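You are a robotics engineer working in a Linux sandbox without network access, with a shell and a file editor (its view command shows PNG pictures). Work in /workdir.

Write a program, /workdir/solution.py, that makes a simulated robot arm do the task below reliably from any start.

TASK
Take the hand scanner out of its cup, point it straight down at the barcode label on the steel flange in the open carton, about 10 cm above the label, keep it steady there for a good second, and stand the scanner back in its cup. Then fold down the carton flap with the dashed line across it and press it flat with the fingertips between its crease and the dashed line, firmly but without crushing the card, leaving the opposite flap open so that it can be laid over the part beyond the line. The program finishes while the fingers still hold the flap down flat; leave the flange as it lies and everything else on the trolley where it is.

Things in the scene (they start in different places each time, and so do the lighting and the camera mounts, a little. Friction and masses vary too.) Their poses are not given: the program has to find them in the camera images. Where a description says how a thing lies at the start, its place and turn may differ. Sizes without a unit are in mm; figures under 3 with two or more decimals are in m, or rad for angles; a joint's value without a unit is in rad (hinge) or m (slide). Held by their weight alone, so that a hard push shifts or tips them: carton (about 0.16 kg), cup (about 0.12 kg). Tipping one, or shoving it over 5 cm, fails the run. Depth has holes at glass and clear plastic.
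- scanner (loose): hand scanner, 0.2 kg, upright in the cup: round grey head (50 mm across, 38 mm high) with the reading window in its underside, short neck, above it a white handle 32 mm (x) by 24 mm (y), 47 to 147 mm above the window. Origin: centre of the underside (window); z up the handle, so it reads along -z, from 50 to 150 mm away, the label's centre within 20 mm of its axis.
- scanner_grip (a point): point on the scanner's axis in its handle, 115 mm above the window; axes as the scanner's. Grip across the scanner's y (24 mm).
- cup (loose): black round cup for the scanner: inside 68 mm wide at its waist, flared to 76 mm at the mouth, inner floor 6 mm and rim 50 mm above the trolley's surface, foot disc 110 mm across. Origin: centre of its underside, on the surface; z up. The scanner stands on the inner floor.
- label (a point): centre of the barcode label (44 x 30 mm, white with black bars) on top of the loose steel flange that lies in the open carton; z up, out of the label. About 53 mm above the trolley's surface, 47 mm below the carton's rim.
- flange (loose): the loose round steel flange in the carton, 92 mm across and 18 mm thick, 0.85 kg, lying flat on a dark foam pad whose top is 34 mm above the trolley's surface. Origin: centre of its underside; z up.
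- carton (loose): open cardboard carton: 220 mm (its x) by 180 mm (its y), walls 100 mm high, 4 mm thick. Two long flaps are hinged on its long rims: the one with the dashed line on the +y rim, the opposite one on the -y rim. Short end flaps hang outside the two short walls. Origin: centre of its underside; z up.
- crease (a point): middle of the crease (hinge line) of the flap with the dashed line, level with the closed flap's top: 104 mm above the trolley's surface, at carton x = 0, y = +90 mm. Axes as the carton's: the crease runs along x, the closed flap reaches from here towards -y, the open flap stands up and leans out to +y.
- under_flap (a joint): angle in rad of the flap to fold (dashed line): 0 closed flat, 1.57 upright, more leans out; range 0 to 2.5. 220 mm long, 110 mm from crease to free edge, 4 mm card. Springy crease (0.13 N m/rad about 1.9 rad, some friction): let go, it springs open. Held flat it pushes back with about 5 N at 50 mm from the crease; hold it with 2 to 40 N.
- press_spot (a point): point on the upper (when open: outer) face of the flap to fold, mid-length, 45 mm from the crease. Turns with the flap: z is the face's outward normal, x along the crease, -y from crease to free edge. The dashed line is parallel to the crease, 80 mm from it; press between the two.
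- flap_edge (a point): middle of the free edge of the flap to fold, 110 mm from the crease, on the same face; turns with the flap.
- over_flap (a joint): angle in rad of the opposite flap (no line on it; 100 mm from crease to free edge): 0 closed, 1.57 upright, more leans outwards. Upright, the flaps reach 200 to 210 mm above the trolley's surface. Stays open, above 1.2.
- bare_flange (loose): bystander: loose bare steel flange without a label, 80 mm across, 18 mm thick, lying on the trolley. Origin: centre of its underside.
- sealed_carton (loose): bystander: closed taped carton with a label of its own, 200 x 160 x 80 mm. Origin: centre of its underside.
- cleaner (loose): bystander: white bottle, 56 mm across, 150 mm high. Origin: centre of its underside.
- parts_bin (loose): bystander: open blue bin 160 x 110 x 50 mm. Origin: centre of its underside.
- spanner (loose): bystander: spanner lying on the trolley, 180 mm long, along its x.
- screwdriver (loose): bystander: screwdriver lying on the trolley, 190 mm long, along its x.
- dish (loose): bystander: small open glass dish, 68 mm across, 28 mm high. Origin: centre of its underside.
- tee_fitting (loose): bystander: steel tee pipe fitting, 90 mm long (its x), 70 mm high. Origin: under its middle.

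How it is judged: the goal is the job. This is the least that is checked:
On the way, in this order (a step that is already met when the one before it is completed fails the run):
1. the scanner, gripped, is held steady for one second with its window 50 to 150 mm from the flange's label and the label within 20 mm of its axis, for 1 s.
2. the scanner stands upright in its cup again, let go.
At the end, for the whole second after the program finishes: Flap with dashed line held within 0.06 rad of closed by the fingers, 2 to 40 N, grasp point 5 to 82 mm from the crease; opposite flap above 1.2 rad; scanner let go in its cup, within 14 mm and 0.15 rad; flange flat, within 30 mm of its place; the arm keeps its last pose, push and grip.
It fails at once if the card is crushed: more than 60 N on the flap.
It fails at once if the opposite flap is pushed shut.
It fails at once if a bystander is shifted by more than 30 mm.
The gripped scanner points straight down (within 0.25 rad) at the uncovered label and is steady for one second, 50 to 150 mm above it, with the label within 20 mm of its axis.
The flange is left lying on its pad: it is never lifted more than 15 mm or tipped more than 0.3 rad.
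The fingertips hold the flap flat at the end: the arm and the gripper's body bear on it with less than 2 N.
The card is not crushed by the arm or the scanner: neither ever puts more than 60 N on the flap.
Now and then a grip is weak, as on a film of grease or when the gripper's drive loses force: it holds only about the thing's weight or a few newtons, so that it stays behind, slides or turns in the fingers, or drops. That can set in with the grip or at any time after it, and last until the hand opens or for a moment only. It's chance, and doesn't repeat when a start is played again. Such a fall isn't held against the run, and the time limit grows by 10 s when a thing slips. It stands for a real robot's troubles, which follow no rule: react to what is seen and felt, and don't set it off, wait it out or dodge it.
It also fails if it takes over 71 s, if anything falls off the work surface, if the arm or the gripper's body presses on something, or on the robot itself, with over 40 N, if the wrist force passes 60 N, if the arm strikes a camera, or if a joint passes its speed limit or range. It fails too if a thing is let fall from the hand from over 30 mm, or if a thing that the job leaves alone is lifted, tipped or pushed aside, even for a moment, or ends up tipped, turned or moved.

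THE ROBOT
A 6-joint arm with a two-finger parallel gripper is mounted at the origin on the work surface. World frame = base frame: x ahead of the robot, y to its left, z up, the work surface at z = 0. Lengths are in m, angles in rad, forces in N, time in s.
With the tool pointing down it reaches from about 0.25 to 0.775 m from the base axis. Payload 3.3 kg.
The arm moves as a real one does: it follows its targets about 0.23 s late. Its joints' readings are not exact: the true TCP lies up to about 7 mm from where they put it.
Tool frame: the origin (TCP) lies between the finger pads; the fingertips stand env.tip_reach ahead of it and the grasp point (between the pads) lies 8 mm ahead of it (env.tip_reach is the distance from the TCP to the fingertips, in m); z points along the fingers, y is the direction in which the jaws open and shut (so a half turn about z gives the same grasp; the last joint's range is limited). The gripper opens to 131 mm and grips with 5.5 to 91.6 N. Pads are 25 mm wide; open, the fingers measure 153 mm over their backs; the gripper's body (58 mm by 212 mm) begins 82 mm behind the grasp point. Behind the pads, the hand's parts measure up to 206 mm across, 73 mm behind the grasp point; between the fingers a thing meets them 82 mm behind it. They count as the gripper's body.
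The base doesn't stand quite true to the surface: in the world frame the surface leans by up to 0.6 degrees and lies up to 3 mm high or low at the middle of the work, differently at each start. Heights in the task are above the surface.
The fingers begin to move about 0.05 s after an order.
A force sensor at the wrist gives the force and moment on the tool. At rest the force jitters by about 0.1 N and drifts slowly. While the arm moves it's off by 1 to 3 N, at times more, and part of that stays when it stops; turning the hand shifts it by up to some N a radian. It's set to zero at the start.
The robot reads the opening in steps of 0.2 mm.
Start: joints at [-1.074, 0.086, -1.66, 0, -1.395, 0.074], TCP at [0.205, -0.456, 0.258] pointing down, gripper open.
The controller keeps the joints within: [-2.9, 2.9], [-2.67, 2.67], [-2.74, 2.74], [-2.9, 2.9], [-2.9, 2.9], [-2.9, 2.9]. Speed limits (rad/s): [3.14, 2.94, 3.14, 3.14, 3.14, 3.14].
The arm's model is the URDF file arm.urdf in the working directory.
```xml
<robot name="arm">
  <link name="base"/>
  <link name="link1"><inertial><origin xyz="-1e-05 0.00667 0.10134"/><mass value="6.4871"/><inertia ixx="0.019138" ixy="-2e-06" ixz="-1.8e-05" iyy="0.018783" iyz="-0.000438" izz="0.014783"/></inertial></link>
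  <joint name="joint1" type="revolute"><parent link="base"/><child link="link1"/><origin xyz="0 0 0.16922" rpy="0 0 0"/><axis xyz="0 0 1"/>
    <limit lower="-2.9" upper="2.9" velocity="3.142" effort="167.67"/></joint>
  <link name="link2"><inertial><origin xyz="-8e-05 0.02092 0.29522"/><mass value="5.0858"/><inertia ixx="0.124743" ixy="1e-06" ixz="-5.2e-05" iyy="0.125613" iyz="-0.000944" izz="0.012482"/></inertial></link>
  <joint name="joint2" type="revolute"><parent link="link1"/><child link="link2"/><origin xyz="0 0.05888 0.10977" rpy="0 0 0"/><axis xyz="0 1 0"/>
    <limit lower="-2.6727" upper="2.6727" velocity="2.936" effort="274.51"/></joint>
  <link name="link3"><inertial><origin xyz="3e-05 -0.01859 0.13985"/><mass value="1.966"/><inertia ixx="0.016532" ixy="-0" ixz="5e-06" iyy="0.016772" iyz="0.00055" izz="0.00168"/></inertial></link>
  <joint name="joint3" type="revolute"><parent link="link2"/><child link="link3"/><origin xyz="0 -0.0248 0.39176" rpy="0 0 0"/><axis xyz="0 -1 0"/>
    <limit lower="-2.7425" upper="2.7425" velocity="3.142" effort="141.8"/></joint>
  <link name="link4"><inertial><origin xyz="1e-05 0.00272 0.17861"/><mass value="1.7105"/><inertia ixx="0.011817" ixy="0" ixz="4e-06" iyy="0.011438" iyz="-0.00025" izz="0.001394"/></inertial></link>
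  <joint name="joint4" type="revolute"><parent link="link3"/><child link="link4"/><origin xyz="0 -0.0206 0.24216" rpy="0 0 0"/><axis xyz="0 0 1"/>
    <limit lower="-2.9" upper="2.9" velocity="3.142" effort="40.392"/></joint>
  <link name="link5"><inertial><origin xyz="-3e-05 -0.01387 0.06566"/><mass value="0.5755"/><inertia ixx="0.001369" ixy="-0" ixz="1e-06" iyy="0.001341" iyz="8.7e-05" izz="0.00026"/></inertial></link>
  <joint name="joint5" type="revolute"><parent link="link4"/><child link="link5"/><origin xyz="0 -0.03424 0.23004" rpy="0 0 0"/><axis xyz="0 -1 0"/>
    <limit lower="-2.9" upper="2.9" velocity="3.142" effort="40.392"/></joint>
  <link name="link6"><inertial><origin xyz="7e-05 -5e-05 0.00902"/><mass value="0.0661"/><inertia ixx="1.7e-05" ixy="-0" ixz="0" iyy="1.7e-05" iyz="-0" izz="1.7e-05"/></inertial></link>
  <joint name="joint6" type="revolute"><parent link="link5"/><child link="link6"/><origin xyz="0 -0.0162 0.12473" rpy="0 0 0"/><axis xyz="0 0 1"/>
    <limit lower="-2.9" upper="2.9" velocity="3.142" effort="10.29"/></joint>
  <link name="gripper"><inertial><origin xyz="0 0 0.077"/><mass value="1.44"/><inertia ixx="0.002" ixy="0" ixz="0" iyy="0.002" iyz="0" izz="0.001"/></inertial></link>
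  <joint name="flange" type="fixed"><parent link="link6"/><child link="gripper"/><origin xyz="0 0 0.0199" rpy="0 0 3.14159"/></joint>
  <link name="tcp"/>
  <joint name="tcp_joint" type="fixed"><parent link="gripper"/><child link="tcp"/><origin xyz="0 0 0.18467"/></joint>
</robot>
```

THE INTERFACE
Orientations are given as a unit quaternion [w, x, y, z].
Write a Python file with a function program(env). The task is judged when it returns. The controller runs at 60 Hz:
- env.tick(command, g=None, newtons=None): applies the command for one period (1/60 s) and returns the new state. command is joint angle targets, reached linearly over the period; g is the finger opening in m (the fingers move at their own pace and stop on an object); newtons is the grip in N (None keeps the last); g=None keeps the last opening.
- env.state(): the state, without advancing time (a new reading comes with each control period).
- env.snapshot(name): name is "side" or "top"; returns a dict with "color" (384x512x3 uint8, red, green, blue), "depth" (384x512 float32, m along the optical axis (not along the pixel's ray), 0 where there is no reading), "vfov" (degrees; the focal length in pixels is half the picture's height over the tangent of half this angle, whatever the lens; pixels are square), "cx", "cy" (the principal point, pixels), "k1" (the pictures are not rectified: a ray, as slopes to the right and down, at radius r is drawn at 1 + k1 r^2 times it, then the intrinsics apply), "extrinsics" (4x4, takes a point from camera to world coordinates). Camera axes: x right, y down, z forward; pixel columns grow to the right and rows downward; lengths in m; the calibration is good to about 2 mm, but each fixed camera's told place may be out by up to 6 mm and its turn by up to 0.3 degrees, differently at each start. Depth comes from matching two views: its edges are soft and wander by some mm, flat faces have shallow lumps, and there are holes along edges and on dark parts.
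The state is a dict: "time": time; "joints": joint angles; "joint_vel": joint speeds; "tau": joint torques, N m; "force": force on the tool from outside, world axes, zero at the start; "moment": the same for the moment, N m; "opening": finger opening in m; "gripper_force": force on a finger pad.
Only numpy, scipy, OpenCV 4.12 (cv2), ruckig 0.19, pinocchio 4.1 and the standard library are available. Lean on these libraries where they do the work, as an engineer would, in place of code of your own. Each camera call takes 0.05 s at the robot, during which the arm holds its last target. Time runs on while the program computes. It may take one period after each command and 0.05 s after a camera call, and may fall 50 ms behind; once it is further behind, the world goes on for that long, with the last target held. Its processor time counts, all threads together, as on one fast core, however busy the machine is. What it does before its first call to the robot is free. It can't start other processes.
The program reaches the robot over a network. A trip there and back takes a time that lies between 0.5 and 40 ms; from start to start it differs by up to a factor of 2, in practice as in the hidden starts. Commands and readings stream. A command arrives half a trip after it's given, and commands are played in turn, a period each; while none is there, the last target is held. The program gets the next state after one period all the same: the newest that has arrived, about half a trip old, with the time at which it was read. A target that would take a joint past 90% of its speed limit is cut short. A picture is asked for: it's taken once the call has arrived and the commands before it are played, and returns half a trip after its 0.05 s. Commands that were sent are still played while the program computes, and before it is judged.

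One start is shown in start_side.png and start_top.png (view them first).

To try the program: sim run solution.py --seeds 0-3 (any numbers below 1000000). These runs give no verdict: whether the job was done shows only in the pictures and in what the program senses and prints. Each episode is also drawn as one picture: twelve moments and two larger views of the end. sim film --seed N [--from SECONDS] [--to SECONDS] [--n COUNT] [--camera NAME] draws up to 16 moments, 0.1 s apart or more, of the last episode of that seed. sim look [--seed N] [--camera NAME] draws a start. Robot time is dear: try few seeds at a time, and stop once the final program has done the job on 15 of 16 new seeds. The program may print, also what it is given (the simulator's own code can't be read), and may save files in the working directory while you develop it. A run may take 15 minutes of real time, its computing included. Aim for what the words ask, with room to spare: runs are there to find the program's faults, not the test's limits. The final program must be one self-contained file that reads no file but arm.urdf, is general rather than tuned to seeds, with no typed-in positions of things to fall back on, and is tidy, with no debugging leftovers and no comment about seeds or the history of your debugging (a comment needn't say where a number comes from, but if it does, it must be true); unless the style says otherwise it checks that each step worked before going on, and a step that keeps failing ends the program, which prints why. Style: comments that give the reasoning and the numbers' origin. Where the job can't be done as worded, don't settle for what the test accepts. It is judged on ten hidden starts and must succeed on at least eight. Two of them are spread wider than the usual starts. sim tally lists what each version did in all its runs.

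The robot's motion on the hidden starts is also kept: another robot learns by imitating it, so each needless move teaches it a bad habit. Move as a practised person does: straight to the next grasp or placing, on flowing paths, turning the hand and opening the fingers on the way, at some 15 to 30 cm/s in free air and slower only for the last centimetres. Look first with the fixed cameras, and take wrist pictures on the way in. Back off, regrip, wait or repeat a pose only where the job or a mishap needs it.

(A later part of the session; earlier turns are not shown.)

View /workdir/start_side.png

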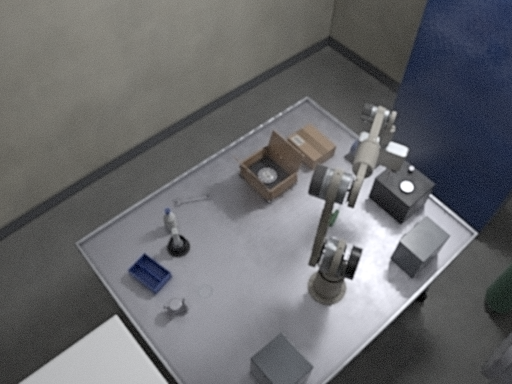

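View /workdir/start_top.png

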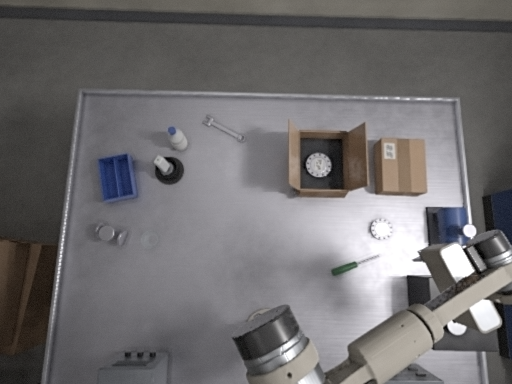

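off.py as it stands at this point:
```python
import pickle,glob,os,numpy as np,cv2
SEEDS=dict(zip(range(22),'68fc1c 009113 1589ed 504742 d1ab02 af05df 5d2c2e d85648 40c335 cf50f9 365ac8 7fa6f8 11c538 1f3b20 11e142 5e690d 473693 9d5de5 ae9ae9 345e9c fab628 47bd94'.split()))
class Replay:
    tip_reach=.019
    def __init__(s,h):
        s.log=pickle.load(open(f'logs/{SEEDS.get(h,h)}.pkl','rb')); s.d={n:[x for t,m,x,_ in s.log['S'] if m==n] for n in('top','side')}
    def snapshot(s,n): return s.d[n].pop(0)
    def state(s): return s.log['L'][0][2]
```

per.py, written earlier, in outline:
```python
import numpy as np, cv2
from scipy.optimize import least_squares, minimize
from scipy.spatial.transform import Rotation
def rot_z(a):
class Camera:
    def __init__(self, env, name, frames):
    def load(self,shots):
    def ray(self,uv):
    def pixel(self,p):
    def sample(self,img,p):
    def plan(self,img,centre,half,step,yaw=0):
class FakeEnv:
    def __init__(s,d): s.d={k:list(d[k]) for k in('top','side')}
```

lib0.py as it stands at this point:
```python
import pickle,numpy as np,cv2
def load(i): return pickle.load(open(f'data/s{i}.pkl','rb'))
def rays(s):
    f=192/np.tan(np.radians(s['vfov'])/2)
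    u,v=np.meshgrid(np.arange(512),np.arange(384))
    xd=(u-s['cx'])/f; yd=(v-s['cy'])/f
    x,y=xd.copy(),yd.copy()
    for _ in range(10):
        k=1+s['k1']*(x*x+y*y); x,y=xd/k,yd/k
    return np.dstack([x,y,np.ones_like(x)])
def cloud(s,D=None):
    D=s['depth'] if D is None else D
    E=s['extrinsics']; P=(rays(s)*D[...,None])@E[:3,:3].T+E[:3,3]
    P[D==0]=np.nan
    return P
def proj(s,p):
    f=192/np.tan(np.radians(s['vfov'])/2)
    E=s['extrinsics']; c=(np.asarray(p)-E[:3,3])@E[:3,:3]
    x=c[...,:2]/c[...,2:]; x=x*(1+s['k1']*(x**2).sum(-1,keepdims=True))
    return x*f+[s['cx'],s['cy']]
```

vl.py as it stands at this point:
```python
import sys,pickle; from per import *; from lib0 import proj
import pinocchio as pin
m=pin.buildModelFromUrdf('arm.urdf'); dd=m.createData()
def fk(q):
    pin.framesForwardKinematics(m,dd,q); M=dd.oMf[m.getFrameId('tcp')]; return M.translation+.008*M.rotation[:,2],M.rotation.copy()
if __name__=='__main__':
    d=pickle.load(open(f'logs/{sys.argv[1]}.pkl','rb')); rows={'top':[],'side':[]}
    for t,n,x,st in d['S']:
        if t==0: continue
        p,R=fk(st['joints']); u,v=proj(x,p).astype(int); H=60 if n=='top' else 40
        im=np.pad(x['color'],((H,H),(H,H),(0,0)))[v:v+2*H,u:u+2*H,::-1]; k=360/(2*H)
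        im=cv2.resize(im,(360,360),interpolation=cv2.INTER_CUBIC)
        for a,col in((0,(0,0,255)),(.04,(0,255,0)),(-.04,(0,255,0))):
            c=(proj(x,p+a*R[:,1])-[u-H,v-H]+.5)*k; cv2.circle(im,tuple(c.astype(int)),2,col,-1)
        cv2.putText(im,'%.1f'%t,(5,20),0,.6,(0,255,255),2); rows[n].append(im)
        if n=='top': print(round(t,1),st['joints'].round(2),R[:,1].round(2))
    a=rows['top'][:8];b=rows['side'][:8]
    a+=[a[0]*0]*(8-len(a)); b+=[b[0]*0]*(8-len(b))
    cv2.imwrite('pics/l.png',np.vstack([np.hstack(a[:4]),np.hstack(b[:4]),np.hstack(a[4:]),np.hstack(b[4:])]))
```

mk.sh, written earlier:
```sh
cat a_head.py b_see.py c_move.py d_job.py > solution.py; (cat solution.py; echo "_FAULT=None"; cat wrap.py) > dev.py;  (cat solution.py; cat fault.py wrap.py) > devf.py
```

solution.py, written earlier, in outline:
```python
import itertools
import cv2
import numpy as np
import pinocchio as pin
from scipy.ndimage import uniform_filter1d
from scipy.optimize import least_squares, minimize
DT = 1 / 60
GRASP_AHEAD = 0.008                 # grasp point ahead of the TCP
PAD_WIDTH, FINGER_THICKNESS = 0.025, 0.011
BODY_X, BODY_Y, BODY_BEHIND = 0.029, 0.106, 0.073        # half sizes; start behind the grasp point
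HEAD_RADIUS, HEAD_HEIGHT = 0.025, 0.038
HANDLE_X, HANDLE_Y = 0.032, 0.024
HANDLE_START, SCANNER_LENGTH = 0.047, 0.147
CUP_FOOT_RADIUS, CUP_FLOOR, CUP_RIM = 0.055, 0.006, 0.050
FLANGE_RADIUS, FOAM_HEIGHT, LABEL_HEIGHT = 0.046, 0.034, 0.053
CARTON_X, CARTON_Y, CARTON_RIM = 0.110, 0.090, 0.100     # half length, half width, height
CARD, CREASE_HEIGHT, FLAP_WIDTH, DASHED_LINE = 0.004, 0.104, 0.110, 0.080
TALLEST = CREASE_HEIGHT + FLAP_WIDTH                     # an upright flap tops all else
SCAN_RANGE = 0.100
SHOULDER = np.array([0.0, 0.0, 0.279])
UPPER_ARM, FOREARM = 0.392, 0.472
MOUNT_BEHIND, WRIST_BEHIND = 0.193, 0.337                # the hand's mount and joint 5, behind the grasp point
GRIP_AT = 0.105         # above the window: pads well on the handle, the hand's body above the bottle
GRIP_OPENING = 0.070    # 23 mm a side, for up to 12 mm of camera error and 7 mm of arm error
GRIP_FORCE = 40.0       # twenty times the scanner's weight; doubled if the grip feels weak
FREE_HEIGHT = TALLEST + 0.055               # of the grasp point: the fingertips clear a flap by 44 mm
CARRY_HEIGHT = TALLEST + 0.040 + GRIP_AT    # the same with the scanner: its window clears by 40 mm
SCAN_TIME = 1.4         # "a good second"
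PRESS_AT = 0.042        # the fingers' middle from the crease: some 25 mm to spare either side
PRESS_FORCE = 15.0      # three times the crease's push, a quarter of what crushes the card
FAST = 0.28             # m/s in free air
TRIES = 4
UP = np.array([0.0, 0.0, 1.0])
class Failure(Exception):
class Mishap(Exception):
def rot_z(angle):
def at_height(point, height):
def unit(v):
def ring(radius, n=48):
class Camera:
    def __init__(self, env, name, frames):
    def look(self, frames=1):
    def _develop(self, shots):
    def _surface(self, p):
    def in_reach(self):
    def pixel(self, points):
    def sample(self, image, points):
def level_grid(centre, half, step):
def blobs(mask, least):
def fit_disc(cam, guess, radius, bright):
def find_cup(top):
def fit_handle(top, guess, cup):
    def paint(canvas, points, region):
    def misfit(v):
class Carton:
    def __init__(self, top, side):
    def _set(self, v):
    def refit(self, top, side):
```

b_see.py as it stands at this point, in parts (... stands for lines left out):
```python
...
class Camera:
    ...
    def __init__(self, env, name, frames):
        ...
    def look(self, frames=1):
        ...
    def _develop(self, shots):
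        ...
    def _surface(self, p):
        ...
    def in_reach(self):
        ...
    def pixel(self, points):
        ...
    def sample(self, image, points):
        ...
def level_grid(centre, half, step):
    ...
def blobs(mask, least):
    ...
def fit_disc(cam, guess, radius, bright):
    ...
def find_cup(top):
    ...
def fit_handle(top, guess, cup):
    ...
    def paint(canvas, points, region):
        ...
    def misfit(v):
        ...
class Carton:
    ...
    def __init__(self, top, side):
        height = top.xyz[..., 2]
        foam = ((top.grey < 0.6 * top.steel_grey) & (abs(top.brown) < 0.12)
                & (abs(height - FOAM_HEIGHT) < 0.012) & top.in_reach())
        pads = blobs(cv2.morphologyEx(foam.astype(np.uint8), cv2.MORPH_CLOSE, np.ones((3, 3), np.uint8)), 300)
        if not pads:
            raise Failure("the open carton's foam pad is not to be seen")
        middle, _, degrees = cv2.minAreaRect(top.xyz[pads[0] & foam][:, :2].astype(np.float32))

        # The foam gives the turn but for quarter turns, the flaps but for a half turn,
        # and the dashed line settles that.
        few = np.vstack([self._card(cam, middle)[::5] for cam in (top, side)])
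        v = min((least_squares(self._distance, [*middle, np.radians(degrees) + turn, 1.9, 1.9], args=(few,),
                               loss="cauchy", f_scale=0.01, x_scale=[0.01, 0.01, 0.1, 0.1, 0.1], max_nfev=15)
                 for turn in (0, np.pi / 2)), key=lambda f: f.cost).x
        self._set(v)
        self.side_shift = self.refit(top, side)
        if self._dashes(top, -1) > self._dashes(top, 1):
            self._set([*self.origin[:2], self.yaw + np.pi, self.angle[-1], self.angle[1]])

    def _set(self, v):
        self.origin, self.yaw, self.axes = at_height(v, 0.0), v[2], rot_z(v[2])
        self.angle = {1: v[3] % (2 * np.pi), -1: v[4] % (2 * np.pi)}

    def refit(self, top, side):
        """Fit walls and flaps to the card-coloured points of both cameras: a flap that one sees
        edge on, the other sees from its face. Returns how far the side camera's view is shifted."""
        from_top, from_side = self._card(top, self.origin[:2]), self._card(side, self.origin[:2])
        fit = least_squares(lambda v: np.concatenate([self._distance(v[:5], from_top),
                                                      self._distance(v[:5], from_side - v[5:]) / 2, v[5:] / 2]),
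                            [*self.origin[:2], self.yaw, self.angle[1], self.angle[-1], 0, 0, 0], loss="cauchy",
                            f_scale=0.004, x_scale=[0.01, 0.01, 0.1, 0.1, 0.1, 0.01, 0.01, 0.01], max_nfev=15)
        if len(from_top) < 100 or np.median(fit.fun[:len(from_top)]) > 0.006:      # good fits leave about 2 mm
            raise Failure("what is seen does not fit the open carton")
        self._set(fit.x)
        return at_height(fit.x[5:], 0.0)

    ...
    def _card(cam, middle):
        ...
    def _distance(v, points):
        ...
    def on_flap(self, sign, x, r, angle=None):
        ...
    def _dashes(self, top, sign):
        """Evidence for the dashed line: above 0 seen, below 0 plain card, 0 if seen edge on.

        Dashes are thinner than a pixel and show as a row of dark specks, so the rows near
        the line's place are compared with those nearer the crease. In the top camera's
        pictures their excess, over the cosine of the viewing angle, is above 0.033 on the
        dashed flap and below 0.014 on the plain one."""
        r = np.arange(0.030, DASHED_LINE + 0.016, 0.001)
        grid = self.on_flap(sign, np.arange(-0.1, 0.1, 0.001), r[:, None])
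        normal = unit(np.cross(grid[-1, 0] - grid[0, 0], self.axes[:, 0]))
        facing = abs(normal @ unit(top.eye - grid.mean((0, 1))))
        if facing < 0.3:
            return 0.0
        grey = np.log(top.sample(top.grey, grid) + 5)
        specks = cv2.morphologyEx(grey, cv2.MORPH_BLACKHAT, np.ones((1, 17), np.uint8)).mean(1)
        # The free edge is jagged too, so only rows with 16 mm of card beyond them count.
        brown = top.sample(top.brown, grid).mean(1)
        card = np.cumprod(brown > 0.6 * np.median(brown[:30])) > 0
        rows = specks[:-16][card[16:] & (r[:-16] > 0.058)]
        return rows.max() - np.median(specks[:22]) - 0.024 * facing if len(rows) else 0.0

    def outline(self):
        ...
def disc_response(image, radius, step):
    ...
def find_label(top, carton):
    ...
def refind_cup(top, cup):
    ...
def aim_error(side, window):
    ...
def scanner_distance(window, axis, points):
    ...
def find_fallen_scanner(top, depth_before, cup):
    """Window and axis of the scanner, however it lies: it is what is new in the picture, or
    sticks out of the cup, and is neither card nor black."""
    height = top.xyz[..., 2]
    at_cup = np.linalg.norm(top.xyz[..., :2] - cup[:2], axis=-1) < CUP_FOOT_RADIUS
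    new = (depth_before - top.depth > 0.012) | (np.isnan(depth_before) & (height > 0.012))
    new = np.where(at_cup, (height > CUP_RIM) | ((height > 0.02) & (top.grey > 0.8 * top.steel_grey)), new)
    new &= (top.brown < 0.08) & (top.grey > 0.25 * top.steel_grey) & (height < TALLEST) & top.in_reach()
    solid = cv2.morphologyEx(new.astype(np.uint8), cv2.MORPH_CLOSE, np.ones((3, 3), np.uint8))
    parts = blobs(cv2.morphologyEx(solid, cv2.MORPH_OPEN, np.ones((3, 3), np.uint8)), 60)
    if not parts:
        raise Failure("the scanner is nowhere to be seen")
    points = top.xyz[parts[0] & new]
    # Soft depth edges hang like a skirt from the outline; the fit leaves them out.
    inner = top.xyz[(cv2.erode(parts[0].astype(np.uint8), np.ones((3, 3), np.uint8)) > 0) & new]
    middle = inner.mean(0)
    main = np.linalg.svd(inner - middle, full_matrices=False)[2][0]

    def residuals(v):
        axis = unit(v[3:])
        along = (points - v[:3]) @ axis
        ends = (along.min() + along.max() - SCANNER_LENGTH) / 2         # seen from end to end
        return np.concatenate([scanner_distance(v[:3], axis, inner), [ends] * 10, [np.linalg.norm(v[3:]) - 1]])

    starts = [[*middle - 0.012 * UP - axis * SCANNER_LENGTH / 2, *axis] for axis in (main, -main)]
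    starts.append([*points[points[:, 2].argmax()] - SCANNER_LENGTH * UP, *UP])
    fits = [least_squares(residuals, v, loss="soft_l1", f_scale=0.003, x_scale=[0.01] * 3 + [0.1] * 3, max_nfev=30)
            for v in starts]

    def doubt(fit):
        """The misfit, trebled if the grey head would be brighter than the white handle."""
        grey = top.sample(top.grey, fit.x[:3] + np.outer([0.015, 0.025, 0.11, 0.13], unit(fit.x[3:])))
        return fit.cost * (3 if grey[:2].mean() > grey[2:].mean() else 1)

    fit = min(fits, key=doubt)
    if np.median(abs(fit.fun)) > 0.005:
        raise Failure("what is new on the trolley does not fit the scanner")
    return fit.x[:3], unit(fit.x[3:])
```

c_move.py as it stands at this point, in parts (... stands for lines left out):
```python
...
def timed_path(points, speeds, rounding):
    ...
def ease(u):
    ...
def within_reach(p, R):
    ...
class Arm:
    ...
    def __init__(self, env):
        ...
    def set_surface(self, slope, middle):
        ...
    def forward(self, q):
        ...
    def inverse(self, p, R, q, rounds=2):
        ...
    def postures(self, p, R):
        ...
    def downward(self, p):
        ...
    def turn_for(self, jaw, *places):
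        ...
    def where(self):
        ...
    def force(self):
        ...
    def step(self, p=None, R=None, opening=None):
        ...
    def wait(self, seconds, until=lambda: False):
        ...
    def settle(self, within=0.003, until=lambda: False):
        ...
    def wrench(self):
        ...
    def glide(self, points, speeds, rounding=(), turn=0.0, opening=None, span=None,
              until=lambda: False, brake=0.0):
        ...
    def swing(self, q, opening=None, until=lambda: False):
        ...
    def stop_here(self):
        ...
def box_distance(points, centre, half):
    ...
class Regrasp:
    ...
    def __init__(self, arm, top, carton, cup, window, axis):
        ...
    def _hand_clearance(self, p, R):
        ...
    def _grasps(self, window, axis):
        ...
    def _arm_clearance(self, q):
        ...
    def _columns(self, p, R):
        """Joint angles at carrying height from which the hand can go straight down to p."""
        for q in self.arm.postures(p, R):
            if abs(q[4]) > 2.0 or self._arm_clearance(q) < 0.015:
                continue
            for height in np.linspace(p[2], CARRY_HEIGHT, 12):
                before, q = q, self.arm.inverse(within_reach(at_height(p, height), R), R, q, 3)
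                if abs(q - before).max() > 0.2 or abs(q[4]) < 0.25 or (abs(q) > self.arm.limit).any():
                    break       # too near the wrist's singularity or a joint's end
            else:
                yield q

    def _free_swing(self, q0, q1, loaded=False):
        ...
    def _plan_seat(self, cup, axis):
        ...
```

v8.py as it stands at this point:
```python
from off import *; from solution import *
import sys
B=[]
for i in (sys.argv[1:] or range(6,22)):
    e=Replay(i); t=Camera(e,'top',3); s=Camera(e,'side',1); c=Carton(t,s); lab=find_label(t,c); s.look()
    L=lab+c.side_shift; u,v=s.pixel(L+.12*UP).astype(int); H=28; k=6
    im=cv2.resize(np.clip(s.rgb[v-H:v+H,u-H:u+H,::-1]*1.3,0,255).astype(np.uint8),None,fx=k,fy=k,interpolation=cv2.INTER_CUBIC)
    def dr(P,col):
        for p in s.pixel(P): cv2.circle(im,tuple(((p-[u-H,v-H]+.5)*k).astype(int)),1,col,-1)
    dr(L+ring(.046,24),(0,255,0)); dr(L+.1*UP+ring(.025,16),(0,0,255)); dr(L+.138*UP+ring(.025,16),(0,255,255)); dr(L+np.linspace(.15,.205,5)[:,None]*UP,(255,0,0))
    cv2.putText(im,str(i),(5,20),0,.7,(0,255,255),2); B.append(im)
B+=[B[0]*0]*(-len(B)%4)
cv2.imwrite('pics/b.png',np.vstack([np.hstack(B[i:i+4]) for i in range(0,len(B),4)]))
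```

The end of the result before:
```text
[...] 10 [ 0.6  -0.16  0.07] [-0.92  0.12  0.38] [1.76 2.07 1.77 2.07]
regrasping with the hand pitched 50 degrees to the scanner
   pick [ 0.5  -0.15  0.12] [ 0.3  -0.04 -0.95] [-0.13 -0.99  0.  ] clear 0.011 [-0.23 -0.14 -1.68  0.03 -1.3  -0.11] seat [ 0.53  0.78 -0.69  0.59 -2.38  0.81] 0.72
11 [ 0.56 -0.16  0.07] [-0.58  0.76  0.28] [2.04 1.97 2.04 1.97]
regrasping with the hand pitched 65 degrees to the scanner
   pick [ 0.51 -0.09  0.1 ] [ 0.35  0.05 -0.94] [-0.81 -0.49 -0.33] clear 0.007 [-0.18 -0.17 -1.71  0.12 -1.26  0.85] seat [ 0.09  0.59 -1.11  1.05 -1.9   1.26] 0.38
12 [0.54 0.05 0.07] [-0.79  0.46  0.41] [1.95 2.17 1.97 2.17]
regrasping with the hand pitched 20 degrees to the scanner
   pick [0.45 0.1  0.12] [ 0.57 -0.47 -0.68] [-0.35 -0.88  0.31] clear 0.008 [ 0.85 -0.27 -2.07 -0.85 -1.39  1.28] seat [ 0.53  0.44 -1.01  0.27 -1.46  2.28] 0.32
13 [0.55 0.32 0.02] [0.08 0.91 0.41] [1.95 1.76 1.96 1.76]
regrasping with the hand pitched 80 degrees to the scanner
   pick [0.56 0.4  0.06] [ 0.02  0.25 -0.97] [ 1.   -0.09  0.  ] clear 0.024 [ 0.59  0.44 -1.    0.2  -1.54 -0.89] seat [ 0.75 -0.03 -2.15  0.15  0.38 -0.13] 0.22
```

```bash
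cd /workdir; python3 - <<'E'
def rep(s,a,b,n=1):
    assert s.count(a)>=1,a
    return s.replace(a,b,n)
def between(s,a,b,new):
    i=s.index(a); j=s.index(b,i); return s[:i]+new+s[j:]
s=open('b_see.py').read()
s=between(s,'        few = np.vstack','        self.side_shift','''        few = np.vstack([self._card(cam, middle)[::5] for cam in (top, side)])
        self._set(min((self._fit(lambda v: self._distance(v, few), [*middle, np.radians(degrees) + turn, 1.9, 1.9], 0.01)
                       for turn in (0, np.pi / 2)), key=lambda f: f.cost).x)
''')
s=rep(s,"{1: v[3] % (2 * np.pi), -1: v[4] % (2 * np.pi)}\n","""{1: v[3], -1: v[4]}

    @staticmethod
    def _fit(residuals, start, tolerance):
        \"\"\"A robust fit that keeps both flaps open. A flap can only be fitted from near its
        points, so each one's angle is first tried over its whole range.\"\"\"
        v = np.array(start)
        for k in (3, 4):
            trials = np.tile(v, (12, 1))
            trials[:, k] = np.linspace(1.35, 2.45, 12)
            v = min(trials, key=lambda t: np.log1p((residuals(t) / tolerance) ** 2).sum())
        low, high, scale = np.full(len(v), -np.inf), np.full(len(v), np.inf), np.full(len(v), 0.01)
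        low[3:5], high[3:5], scale[2:5] = 1.2, 2.55, 0.1
        return least_squares(residuals, v, bounds=(low, high), x_scale=scale, loss="soft_l1", f_scale=tolerance / 2,
                             max_nfev=20)
""")
s=between(s,'        fit = least_squares(lambda v: np.concatenate([self._distance(v[:5]','        if len(from_top)','''        start = [*self.origin[:2], self.yaw, self.angle[1], self.angle[-1]]
        # Card that is far from the rough fit belongs to the sealed carton.
        from_top, from_side = (p[(p[:, 2] > CARTON_RIM) | (self._distance(start, p) < 0.025)] for p in (from_top, from_side))
        fit = self._fit(lambda v: np.concatenate([self._distance(v[:5], from_top),
                                                  self._distance(v[:5], from_side - v[5:]) / 2, v[5:] / 2]),
                        start + [0, 0, 0], 0.004)
''')
open('b_see.py','w').write(s)
s=open('c_move.py').read()
s=rep(s,"if abs(q[4]) > 2.0 or self._arm_clearance(q) < 0.015:","if self._arm_clearance(q) < 0.015:")
s=rep(s,"abs(q[4]) < 0.25 or","not 0.35 < abs(q[4]) < 2.1 or")
s=rep(s,"# too near the wrist's singularity or a joint's end","# too near the wrist's singularity, the forearm or a joint's end")
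open('c_move.py','w').write(s)
E
sh mk.sh; cat > v12.py <<'E'
from off import *; from solution import *
import sys,time
from per import FakeEnv; from lib0 import load
np.set_printoptions(precision=2,suppress=True,linewidth=200)
B=[]
for i in range(22):
  for k in range(3):
    if k==0: e=Replay(i)
    elif k==1 and 6<=i<14: e=Replay(SEEDS[i]+'f')
    elif k==2 and i<12: e=FakeEnv(load(i))
    else: continue
    t=Camera(e,'top',3); s=Camera(e,'side',1); t0=time.process_time(); c=Carton(t,s); dt=time.process_time()-t0
    print(i,(c.origin[:2]*1e3).round(),'%.2f'%((c.yaw+np.pi)%(2*np.pi)-np.pi),np.array([*c.angle.values()]),(c.side_shift[:2]*1e3).round(),'%.3f %.3f t %.2f'%(c._dashes(t,1),c._dashes(t,-1),dt))
    if k==0 and i<20:
        u,v=t.pixel(c.origin+.1*UP).astype(int); H=60;z=2.5
        im=cv2.resize(np.clip(t.rgb[v-H:v+H,u-H:u+H,::-1]*1.3,0,255).astype(np.uint8),None,fx=z,fy=z,interpolation=cv2.INTER_CUBIC)
        for sg,w in((1,.11),(-1,.1)):
            P=c.on_flap(sg,np.array([-.11,.11,.11,-.11]),np.array([0,0,w,w])); cv2.polylines(im,[((t.pixel(P)-[u-H,v-H]+.5)*z).astype(np.int32)],True,(0,0,255) if sg>0 else (0,255,0))
        B.append(im)
cv2.imwrite('pics/b.png',np.vstack([np.hstack(B[i:i+5]) for i in range(0,len(B),5)]))
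E
OMP_NUM_THREADS=1 python3 v12.py
```

View /workdir/pics/b.png

```text
0 [542. -45.] -0.33 [2.14 1.99] [-7. -1.] 0.019 -0.011 t 0.15
0 [542. -45.] -0.33 [2.14 2.  ] [-9. -1.] 0.020 -0.012 t 0.17
1 [630. -57.] 0.32 [1.74 1.89] [ -1. -12.] 0.000 -0.012 t 0.12
1 [630. -57.] 0.31 [1.78 1.9 ] [ -3. -15.] 0.000 -0.012 t 0.11
2 [ 468. -231.] -0.29 [2.18 2.09] [ 4. 15.] 0.016 -0.015 t 0.11
2 [ 468. -231.] -0.29 [2.18 2.09] [ 2. 14.] 0.016 -0.015 t 0.09
3 [ 486. -154.] 0.06 [1.9  2.01] [ 0. -3.] 0.000 -0.015 t 0.08
3 [ 486. -154.] 0.06 [1.89 2.02] [-1. -1.] 0.000 -0.015 t 0.14
4 [ 554. -192.] -0.30 [2.19 2.19] [4. 4.] 0.030 -0.017 t 0.11
4 [ 554. -192.] -0.30 [2.19 2.19] [4. 4.] 0.030 -0.017 t 0.13
5 [646. -79.] -0.15 [1.89 1.96] [-0.  9.] 0.020 -0.011 t 0.09
5 [646. -79.] -0.15 [1.89 1.96] [-0.  9.] 0.020 -0.011 t 0.10
6 [ 619. -149.] -0.08 [1.83 1.79] [6. 5.] 0.000 -0.004 t 0.09
6 [ 619. -149.] -0.07 [1.85 1.8 ] [6. 5.] 0.000 -0.005 t 0.09
6 [ 619. -149.] -0.07 [1.62 1.79] [2. 5.] 0.000 -0.004 t 0.09
7 [ 618. -168.] -0.19 [2.2  2.14] [4. 5.] 0.019 -0.016 t 0.09
7 [ 618. -168.] -0.19 [2.2  2.14] [5. 4.] 0.019 -0.016 t 0.10
7 [ 618. -168.] -0.19 [2.2  2.14] [3. 3.] 0.019 -0.016 t 0.10
8 [506. -65.] 0.20 [1.85 2.  ] [-10.  -2.] 0.000 -0.010 t 0.16
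8 [506. -64.] 0.20 [1.85 2.01] [-12.  -4.] 0.000 -0.011 t 0.11
8 [506. -64.] 0.21 [1.85 2.01] [-11.  -1.] 0.000 -0.011 t 0.14
9 [ 613. -115.] 0.19 [1.89 2.06] [-9. 16.] 0.000 -0.015 t 0.12
9 [ 613. -115.] 0.19 [1.89 2.06] [-7. 17.] 0.000 -0.015 t 0.10
9 [ 613. -115.] 0.19 [1.89 2.06] [-9. 15.] 0.000 -0.015 t 0.11
10 [ 607. -178.] -0.25 [1.77 2.07] [-1. 12.] 0.000 -0.013 t 0.29
10 [ 607. -177.] -0.25 [1.76 2.08] [-2. 11.] 0.000 -0.013 t 0.29
10 [ 607. -177.] -0.25 [1.76 2.08] [ 0. 12.] 0.000 -0.013 t 0.15
11 [ 557. -150.] -0.33 [2.04 1.98] [15.  4.] 0.018 -0.008 t 0.11
11 [ 557. -150.] -0.33 [2.04 1.97] [12.  6.] 0.019 -0.008 t 0.14
11 [ 557. -150.] -0.33 [2.04 1.98] [15.  4.] 0.018 -0.008 t 0.11
12 [540.  36.] -0.23 [1.95 2.17] [1. 2.] 0.019 -0.015 t 0.12
12 [540.  36.] -0.23 [1.95 2.17] [1. 1.] 0.019 -0.014 t 0.13
13 [497. -47.] -0.16 [1.96 1.76] [-13.  -4.] 0.005 -0.006 t 0.09
13 [497. -47.] -0.16 [1.95 1.76] [-12.  -5.] 0.005 -0.005 t 0.10
14 [527. -90.] 0.25 [1.84 2.02] [-5.  2.] 0.000 -0.015 t 0.12
15 [ 598. -109.] -0.32 [1.84 1.83] [-8. -5.] 0.009 -0.007 t 0.10
16 [434. -18.] -0.11 [2.02 1.82] [14. -3.] 0.019 -0.006 t 0.13
17 [ 538. -119.] -0.09 [1.99 2.01] [-2. -1.] 0.007 -0.013 t 0.11
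18 [ 474. -153.] -0.28 [2.07 2.05] [-1.  2.] 0.026 -0.013 t 0.16
19 [ 551. -172.] -0.30 [1.91 1.94] [ 7. -3.] 0.004 -0.011 t 0.11
20 [512. -89.] 0.03 [2.11 1.71] [10.  1.] 0.019 -0.007 t 0.10
21 [ 612. -212.] -0.27 [1.82 1.79] [-12.  -6.] 0.000 -0.009 t 0.12
```

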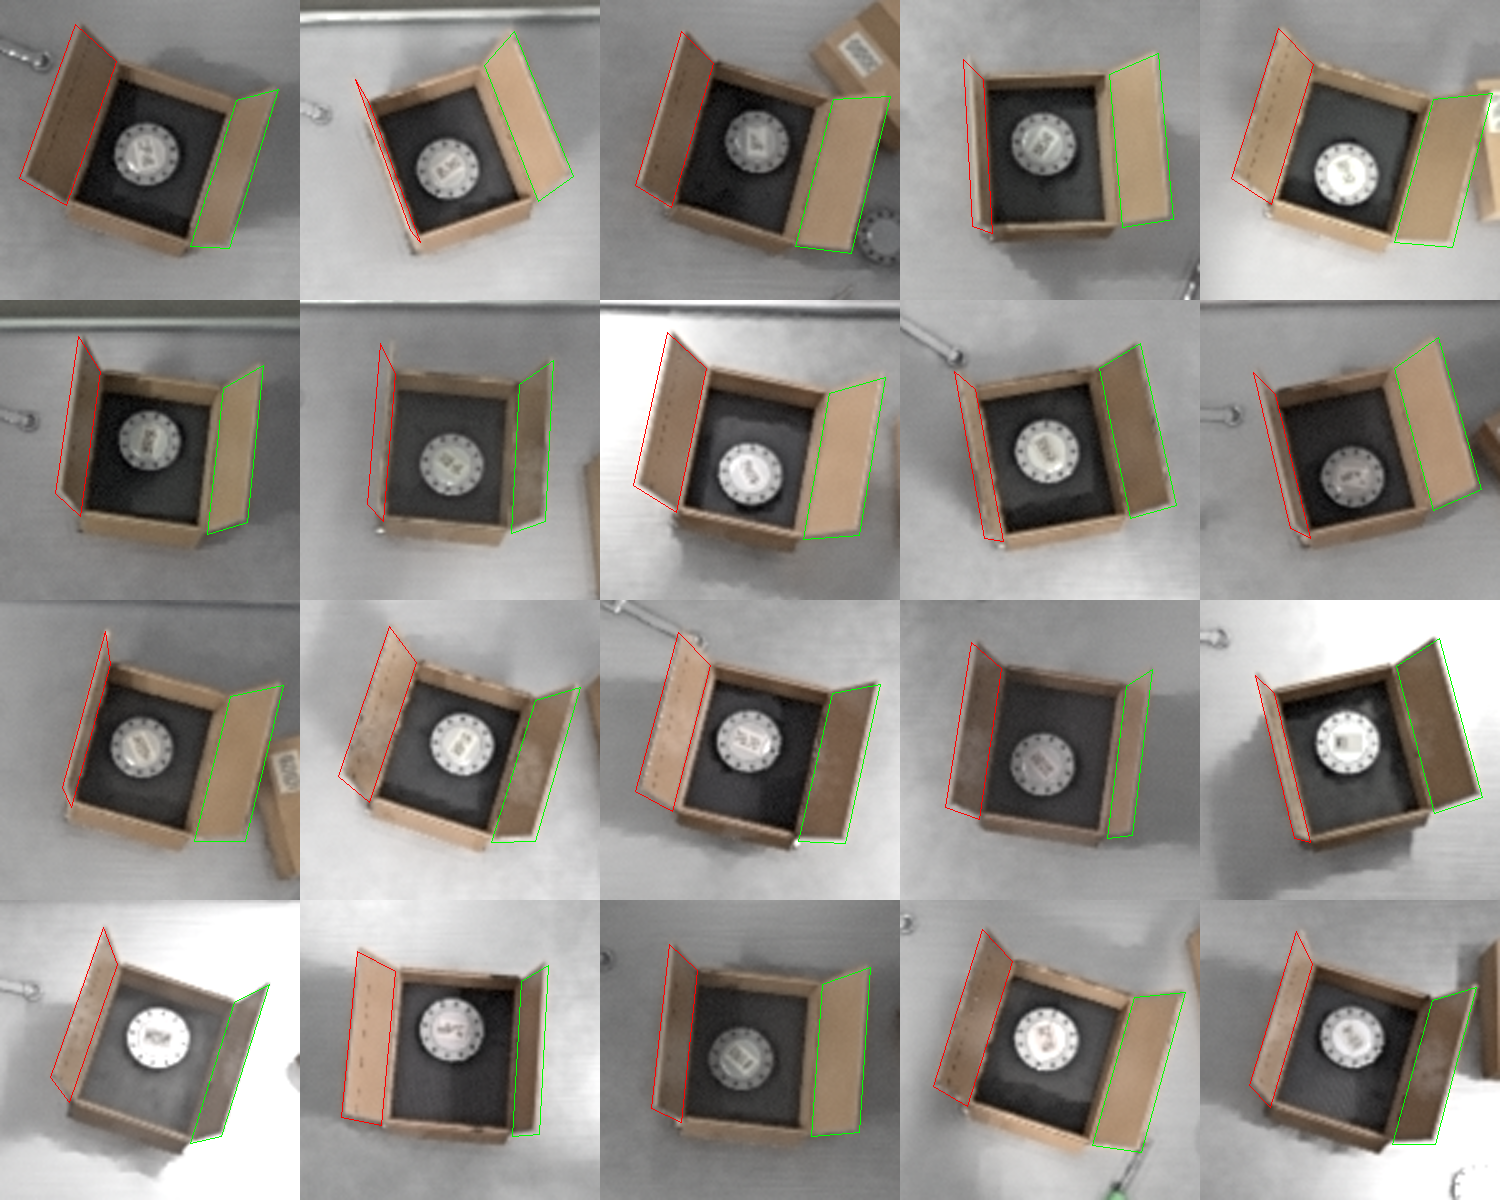

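```bash
cd /workdir; python3 - <<'E'
def rep(s,a,b,n=1):
    assert s.count(a)>=1,a
    return s.replace(a,b,n)
def between(s,a,b,new):
    i=s.index(a); j=s.index(b,i); return s[:i]+new+s[j:]
s=open('b_see.py').read()
s=between(s,'        height = top.xyz[..., 2]\n        foam','        if not pads','''        # Foam and flange are the only broad, colourless face at their height. Closing fills the
        # depth's holes; opening removes the thin soft edges of taller things.
        height = top.xyz[..., 2]
        foam = (height > FOAM_HEIGHT - 0.01) & (height < LABEL_HEIGHT + 0.01) & (abs(top.brown) < 0.12) & top.in_reach()
        solid = cv2.morphologyEx(foam.astype(np.uint8), cv2.MORPH_CLOSE, np.ones((3, 3), np.uint8))
        pads = blobs(cv2.morphologyEx(solid, cv2.MORPH_OPEN, np.ones((5, 5), np.uint8)), 500)
''')
s=rep(s,"return rows.max() - np.median(specks[:22]) - 0.024 * facing if len(rows) else 0.0","""if not len(rows):
            return 0.0
        return (rows.max() - np.median(specks[:22]) - 0.024 * facing) * (facing - 0.25)     # a squarer view counts more""")
open('b_see.py','w').write(s)
E
sh mk.sh; sed -i 's/%.3f %.3f t/%.4f %.4f t/' v12.py; OMP_NUM_THREADS=1 python3 v12.py | awk '!s[$1]++'; sim run dev.py --seeds 22-27 | grep -v -e printed:
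```

```text
0 [542. -45.] -0.33 [2.14 1.99] [-7. -1.] 0.0069 -0.0025 t 0.13
1 [630. -57.] 0.32 [1.74 1.89] [ -1. -12.] 0.0000 -0.0037 t 0.10
2 [ 468. -231.] -0.29 [2.18 2.09] [ 4. 15.] 0.0039 -0.0069 t 0.10
3 [ 486. -154.] 0.06 [1.9  2.01] [ 0. -3.] 0.0000 -0.0062 t 0.14
4 [ 554. -192.] -0.30 [2.19 2.19] [4. 4.] 0.0092 -0.0077 t 0.12
5 [646. -79.] -0.15 [1.89 1.96] [-0.  9.] 0.0015 -0.0027 t 0.10
6 [ 619. -149.] -0.08 [1.83 1.79] [6. 5.] 0.0000 -0.0007 t 0.08
7 [ 618. -168.] -0.19 [2.2  2.14] [4. 5.] 0.0057 -0.0066 t 0.08
8 [506. -65.] 0.20 [1.85 2.  ] [-10.  -2.] 0.0000 -0.0039 t 0.17
9 [ 613. -115.] 0.19 [1.89 2.06] [-9. 16.] 0.0000 -0.0065 t 0.13
10 [ 607. -178.] -0.25 [1.77 2.07] [-1. 12.] 0.0000 -0.0051 t 0.13
11 [ 557. -150.] -0.33 [2.04 1.98] [15.  4.] 0.0038 -0.0022 t 0.10
12 [540.  36.] -0.23 [1.95 2.17] [1. 2.] 0.0044 -0.0053 t 0.09
13 [497. -47.] -0.16 [1.96 1.76] [-13.  -4.] 0.0008 -0.0004 t 0.13
14 [527. -90.] 0.25 [1.84 2.02] [-5.  2.] 0.0000 -0.0060 t 0.08
15 [ 598. -109.] -0.32 [1.84 1.83] [-8. -5.] 0.0005 -0.0008 t 0.09
16 [434. -18.] -0.11 [2.02 1.82] [14. -3.] 0.0046 -0.0006 t 0.07
17 [ 538. -119.] -0.09 [1.99 2.01] [-2. -1.] 0.0009 -0.0046 t 0.10
18 [ 474. -153.] -0.28 [2.07 2.05] [-1.  2.] 0.0056 -0.0049 t 0.15
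19 [ 551. -172.] -0.30 [1.91 1.94] [ 7. -3.] 0.0003 -0.0028 t 0.09
20 [512. -89.] 0.03 [2.11 1.71] [10.  1.] 0.0043 -0.0008 t 0.08
21 [ 612. -211.] -0.27 [1.81 1.8 ] [-12.  -5.] 0.0000 -0.0017 t 0.09
seed 22: ran (24.62 s, 0.26 s of it while the program computed)
  peaks (forces smoothed over 0.04 s; joint_speed as a share of its limit): {'wrist_N': 24.67, 'joint_speed': 0.46}
    [10.7] label scanned
    [23.3] flap held flat with 15 N, +0 mm from the expected height
    logs/185b41.pkl
seed 23: ran (24.62 s, 0.27 s of it while the program computed)
  peaks (forces smoothed over 0.04 s; joint_speed as a share of its limit): {'wrist_N': 22.34, 'joint_speed': 0.38}
    [10.7] label scanned
    [23.3] flap held flat with 15 N, +5 mm from the expected height
    logs/d4373a.pkl
seed 24: ran (23.25 s, 0.44 s of it while the program computed)
  peaks (forces smoothed over 0.04 s; joint_speed as a share of its limit): {'wrist_N': 23.22, 'joint_speed': 0.64}
    [10.5] label scanned
    [21.9] flap held flat with 15 N, +5 mm from the expected height
    logs/3920be.pkl
seed 25: ran (23.85 s, 0.37 s of it while the program computed)
  peaks (forces smoothed over 0.04 s; joint_speed as a share of its limit): {'wrist_N': 27.75, 'joint_speed': 0.39}
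    [10.3] label scanned
    [22.6] flap held flat with 14 N, +2 mm from the expected height
    logs/a76d5f.pkl
seed 26: ran (22.98 s, 0.59 s of it while the program computed)
  peaks (forces smoothed over 0.04 s; joint_speed as a share of its limit): {'wrist_N': 27.9, 'joint_speed': 0.29}
    [10.4] label scanned
    [21.6] flap held flat with 14 N, -0 mm from the expected height
    logs/e1c419.pkl
seed 27: ran (21.76 s, 0.53 s of it while the program computed)
  peaks (forces smoothed over 0.04 s; joint_speed as a share of its limit): {'wrist_N': 29.54, 'joint_speed': 0.34}
    [10.3] label scanned
    [20.5] flap held flat with 11 N, +4 mm from the expected height
    logs/d3132d.pkl
seed 22 drawn, picture: /workdir/pics/film_50_22.png
seed 23 drawn, picture: /workdir/pics/film_50_23.png
seed 24 drawn, picture: /workdir/pics/film_50_24.png
seed 25 drawn, picture: /workdir/pics/film_50_25.png
seed 26 drawn, picture: /workdir/pics/film_50_26.png
seed 27 drawn, picture: /workdir/pics/film_50_27.png
6 run
```

View /workdir/pics/film_50_24.png

```bash
cd /workdir; cat > plot.py <<'E'
import sys; from vl import *
rows=[]
for h in sys.argv[1:]:
    d=pickle.load(open(f'logs/{h}.pkl','rb')); L=d['L']; t=np.array([s['time'] for _,_,s in L]); P=np.array([fk(s['joints'])[0] for _,_,s in L])
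    v=np.linalg.norm(P[6:]-P[:-6],axis=1)/(t[6:]-t[:-6]); F=np.array([s['force'] for _,_,s in L])
    im=np.full((260,1500,3),255,np.uint8); X=lambda t:t/max(25,L[-1][2]['time'])*1480+10
    for k in range(int(t[-1])+1): cv2.line(im,(int(X(k)),0),(int(X(k)),260),(230,230,230)); cv2.putText(im,str(k),(int(X(k)),255),0,.35,0)
    for y in(0,.1,.2,.3,.4): cv2.line(im,(0,int(220-y*500)),(1500,int(220-y*500)),(200,200,200))
    for tt,y,c in((t[3:-3],v,(255,0,0)),(t,P[:,2],(0,150,0)),(t,F[:,2]/100,(0,0,255)),(t,np.hypot(F[:,0],F[:,1])/100,(200,0,200)),(t,np.array([s['opening'] for _,_,s in L]),(0,0,0))):
        cv2.polylines(im,[np.c_[X(tt),220-y*500].astype(np.int32)],False,c)
    cv2.putText(im,h,(5,15),0,.5,0); rows.append(im)
cv2.imwrite('pics/p.png',np.vstack(rows))
E
python3 plot.py 185b41 3920be a76d5f d3132d
```

View /workdir/pics/p.png

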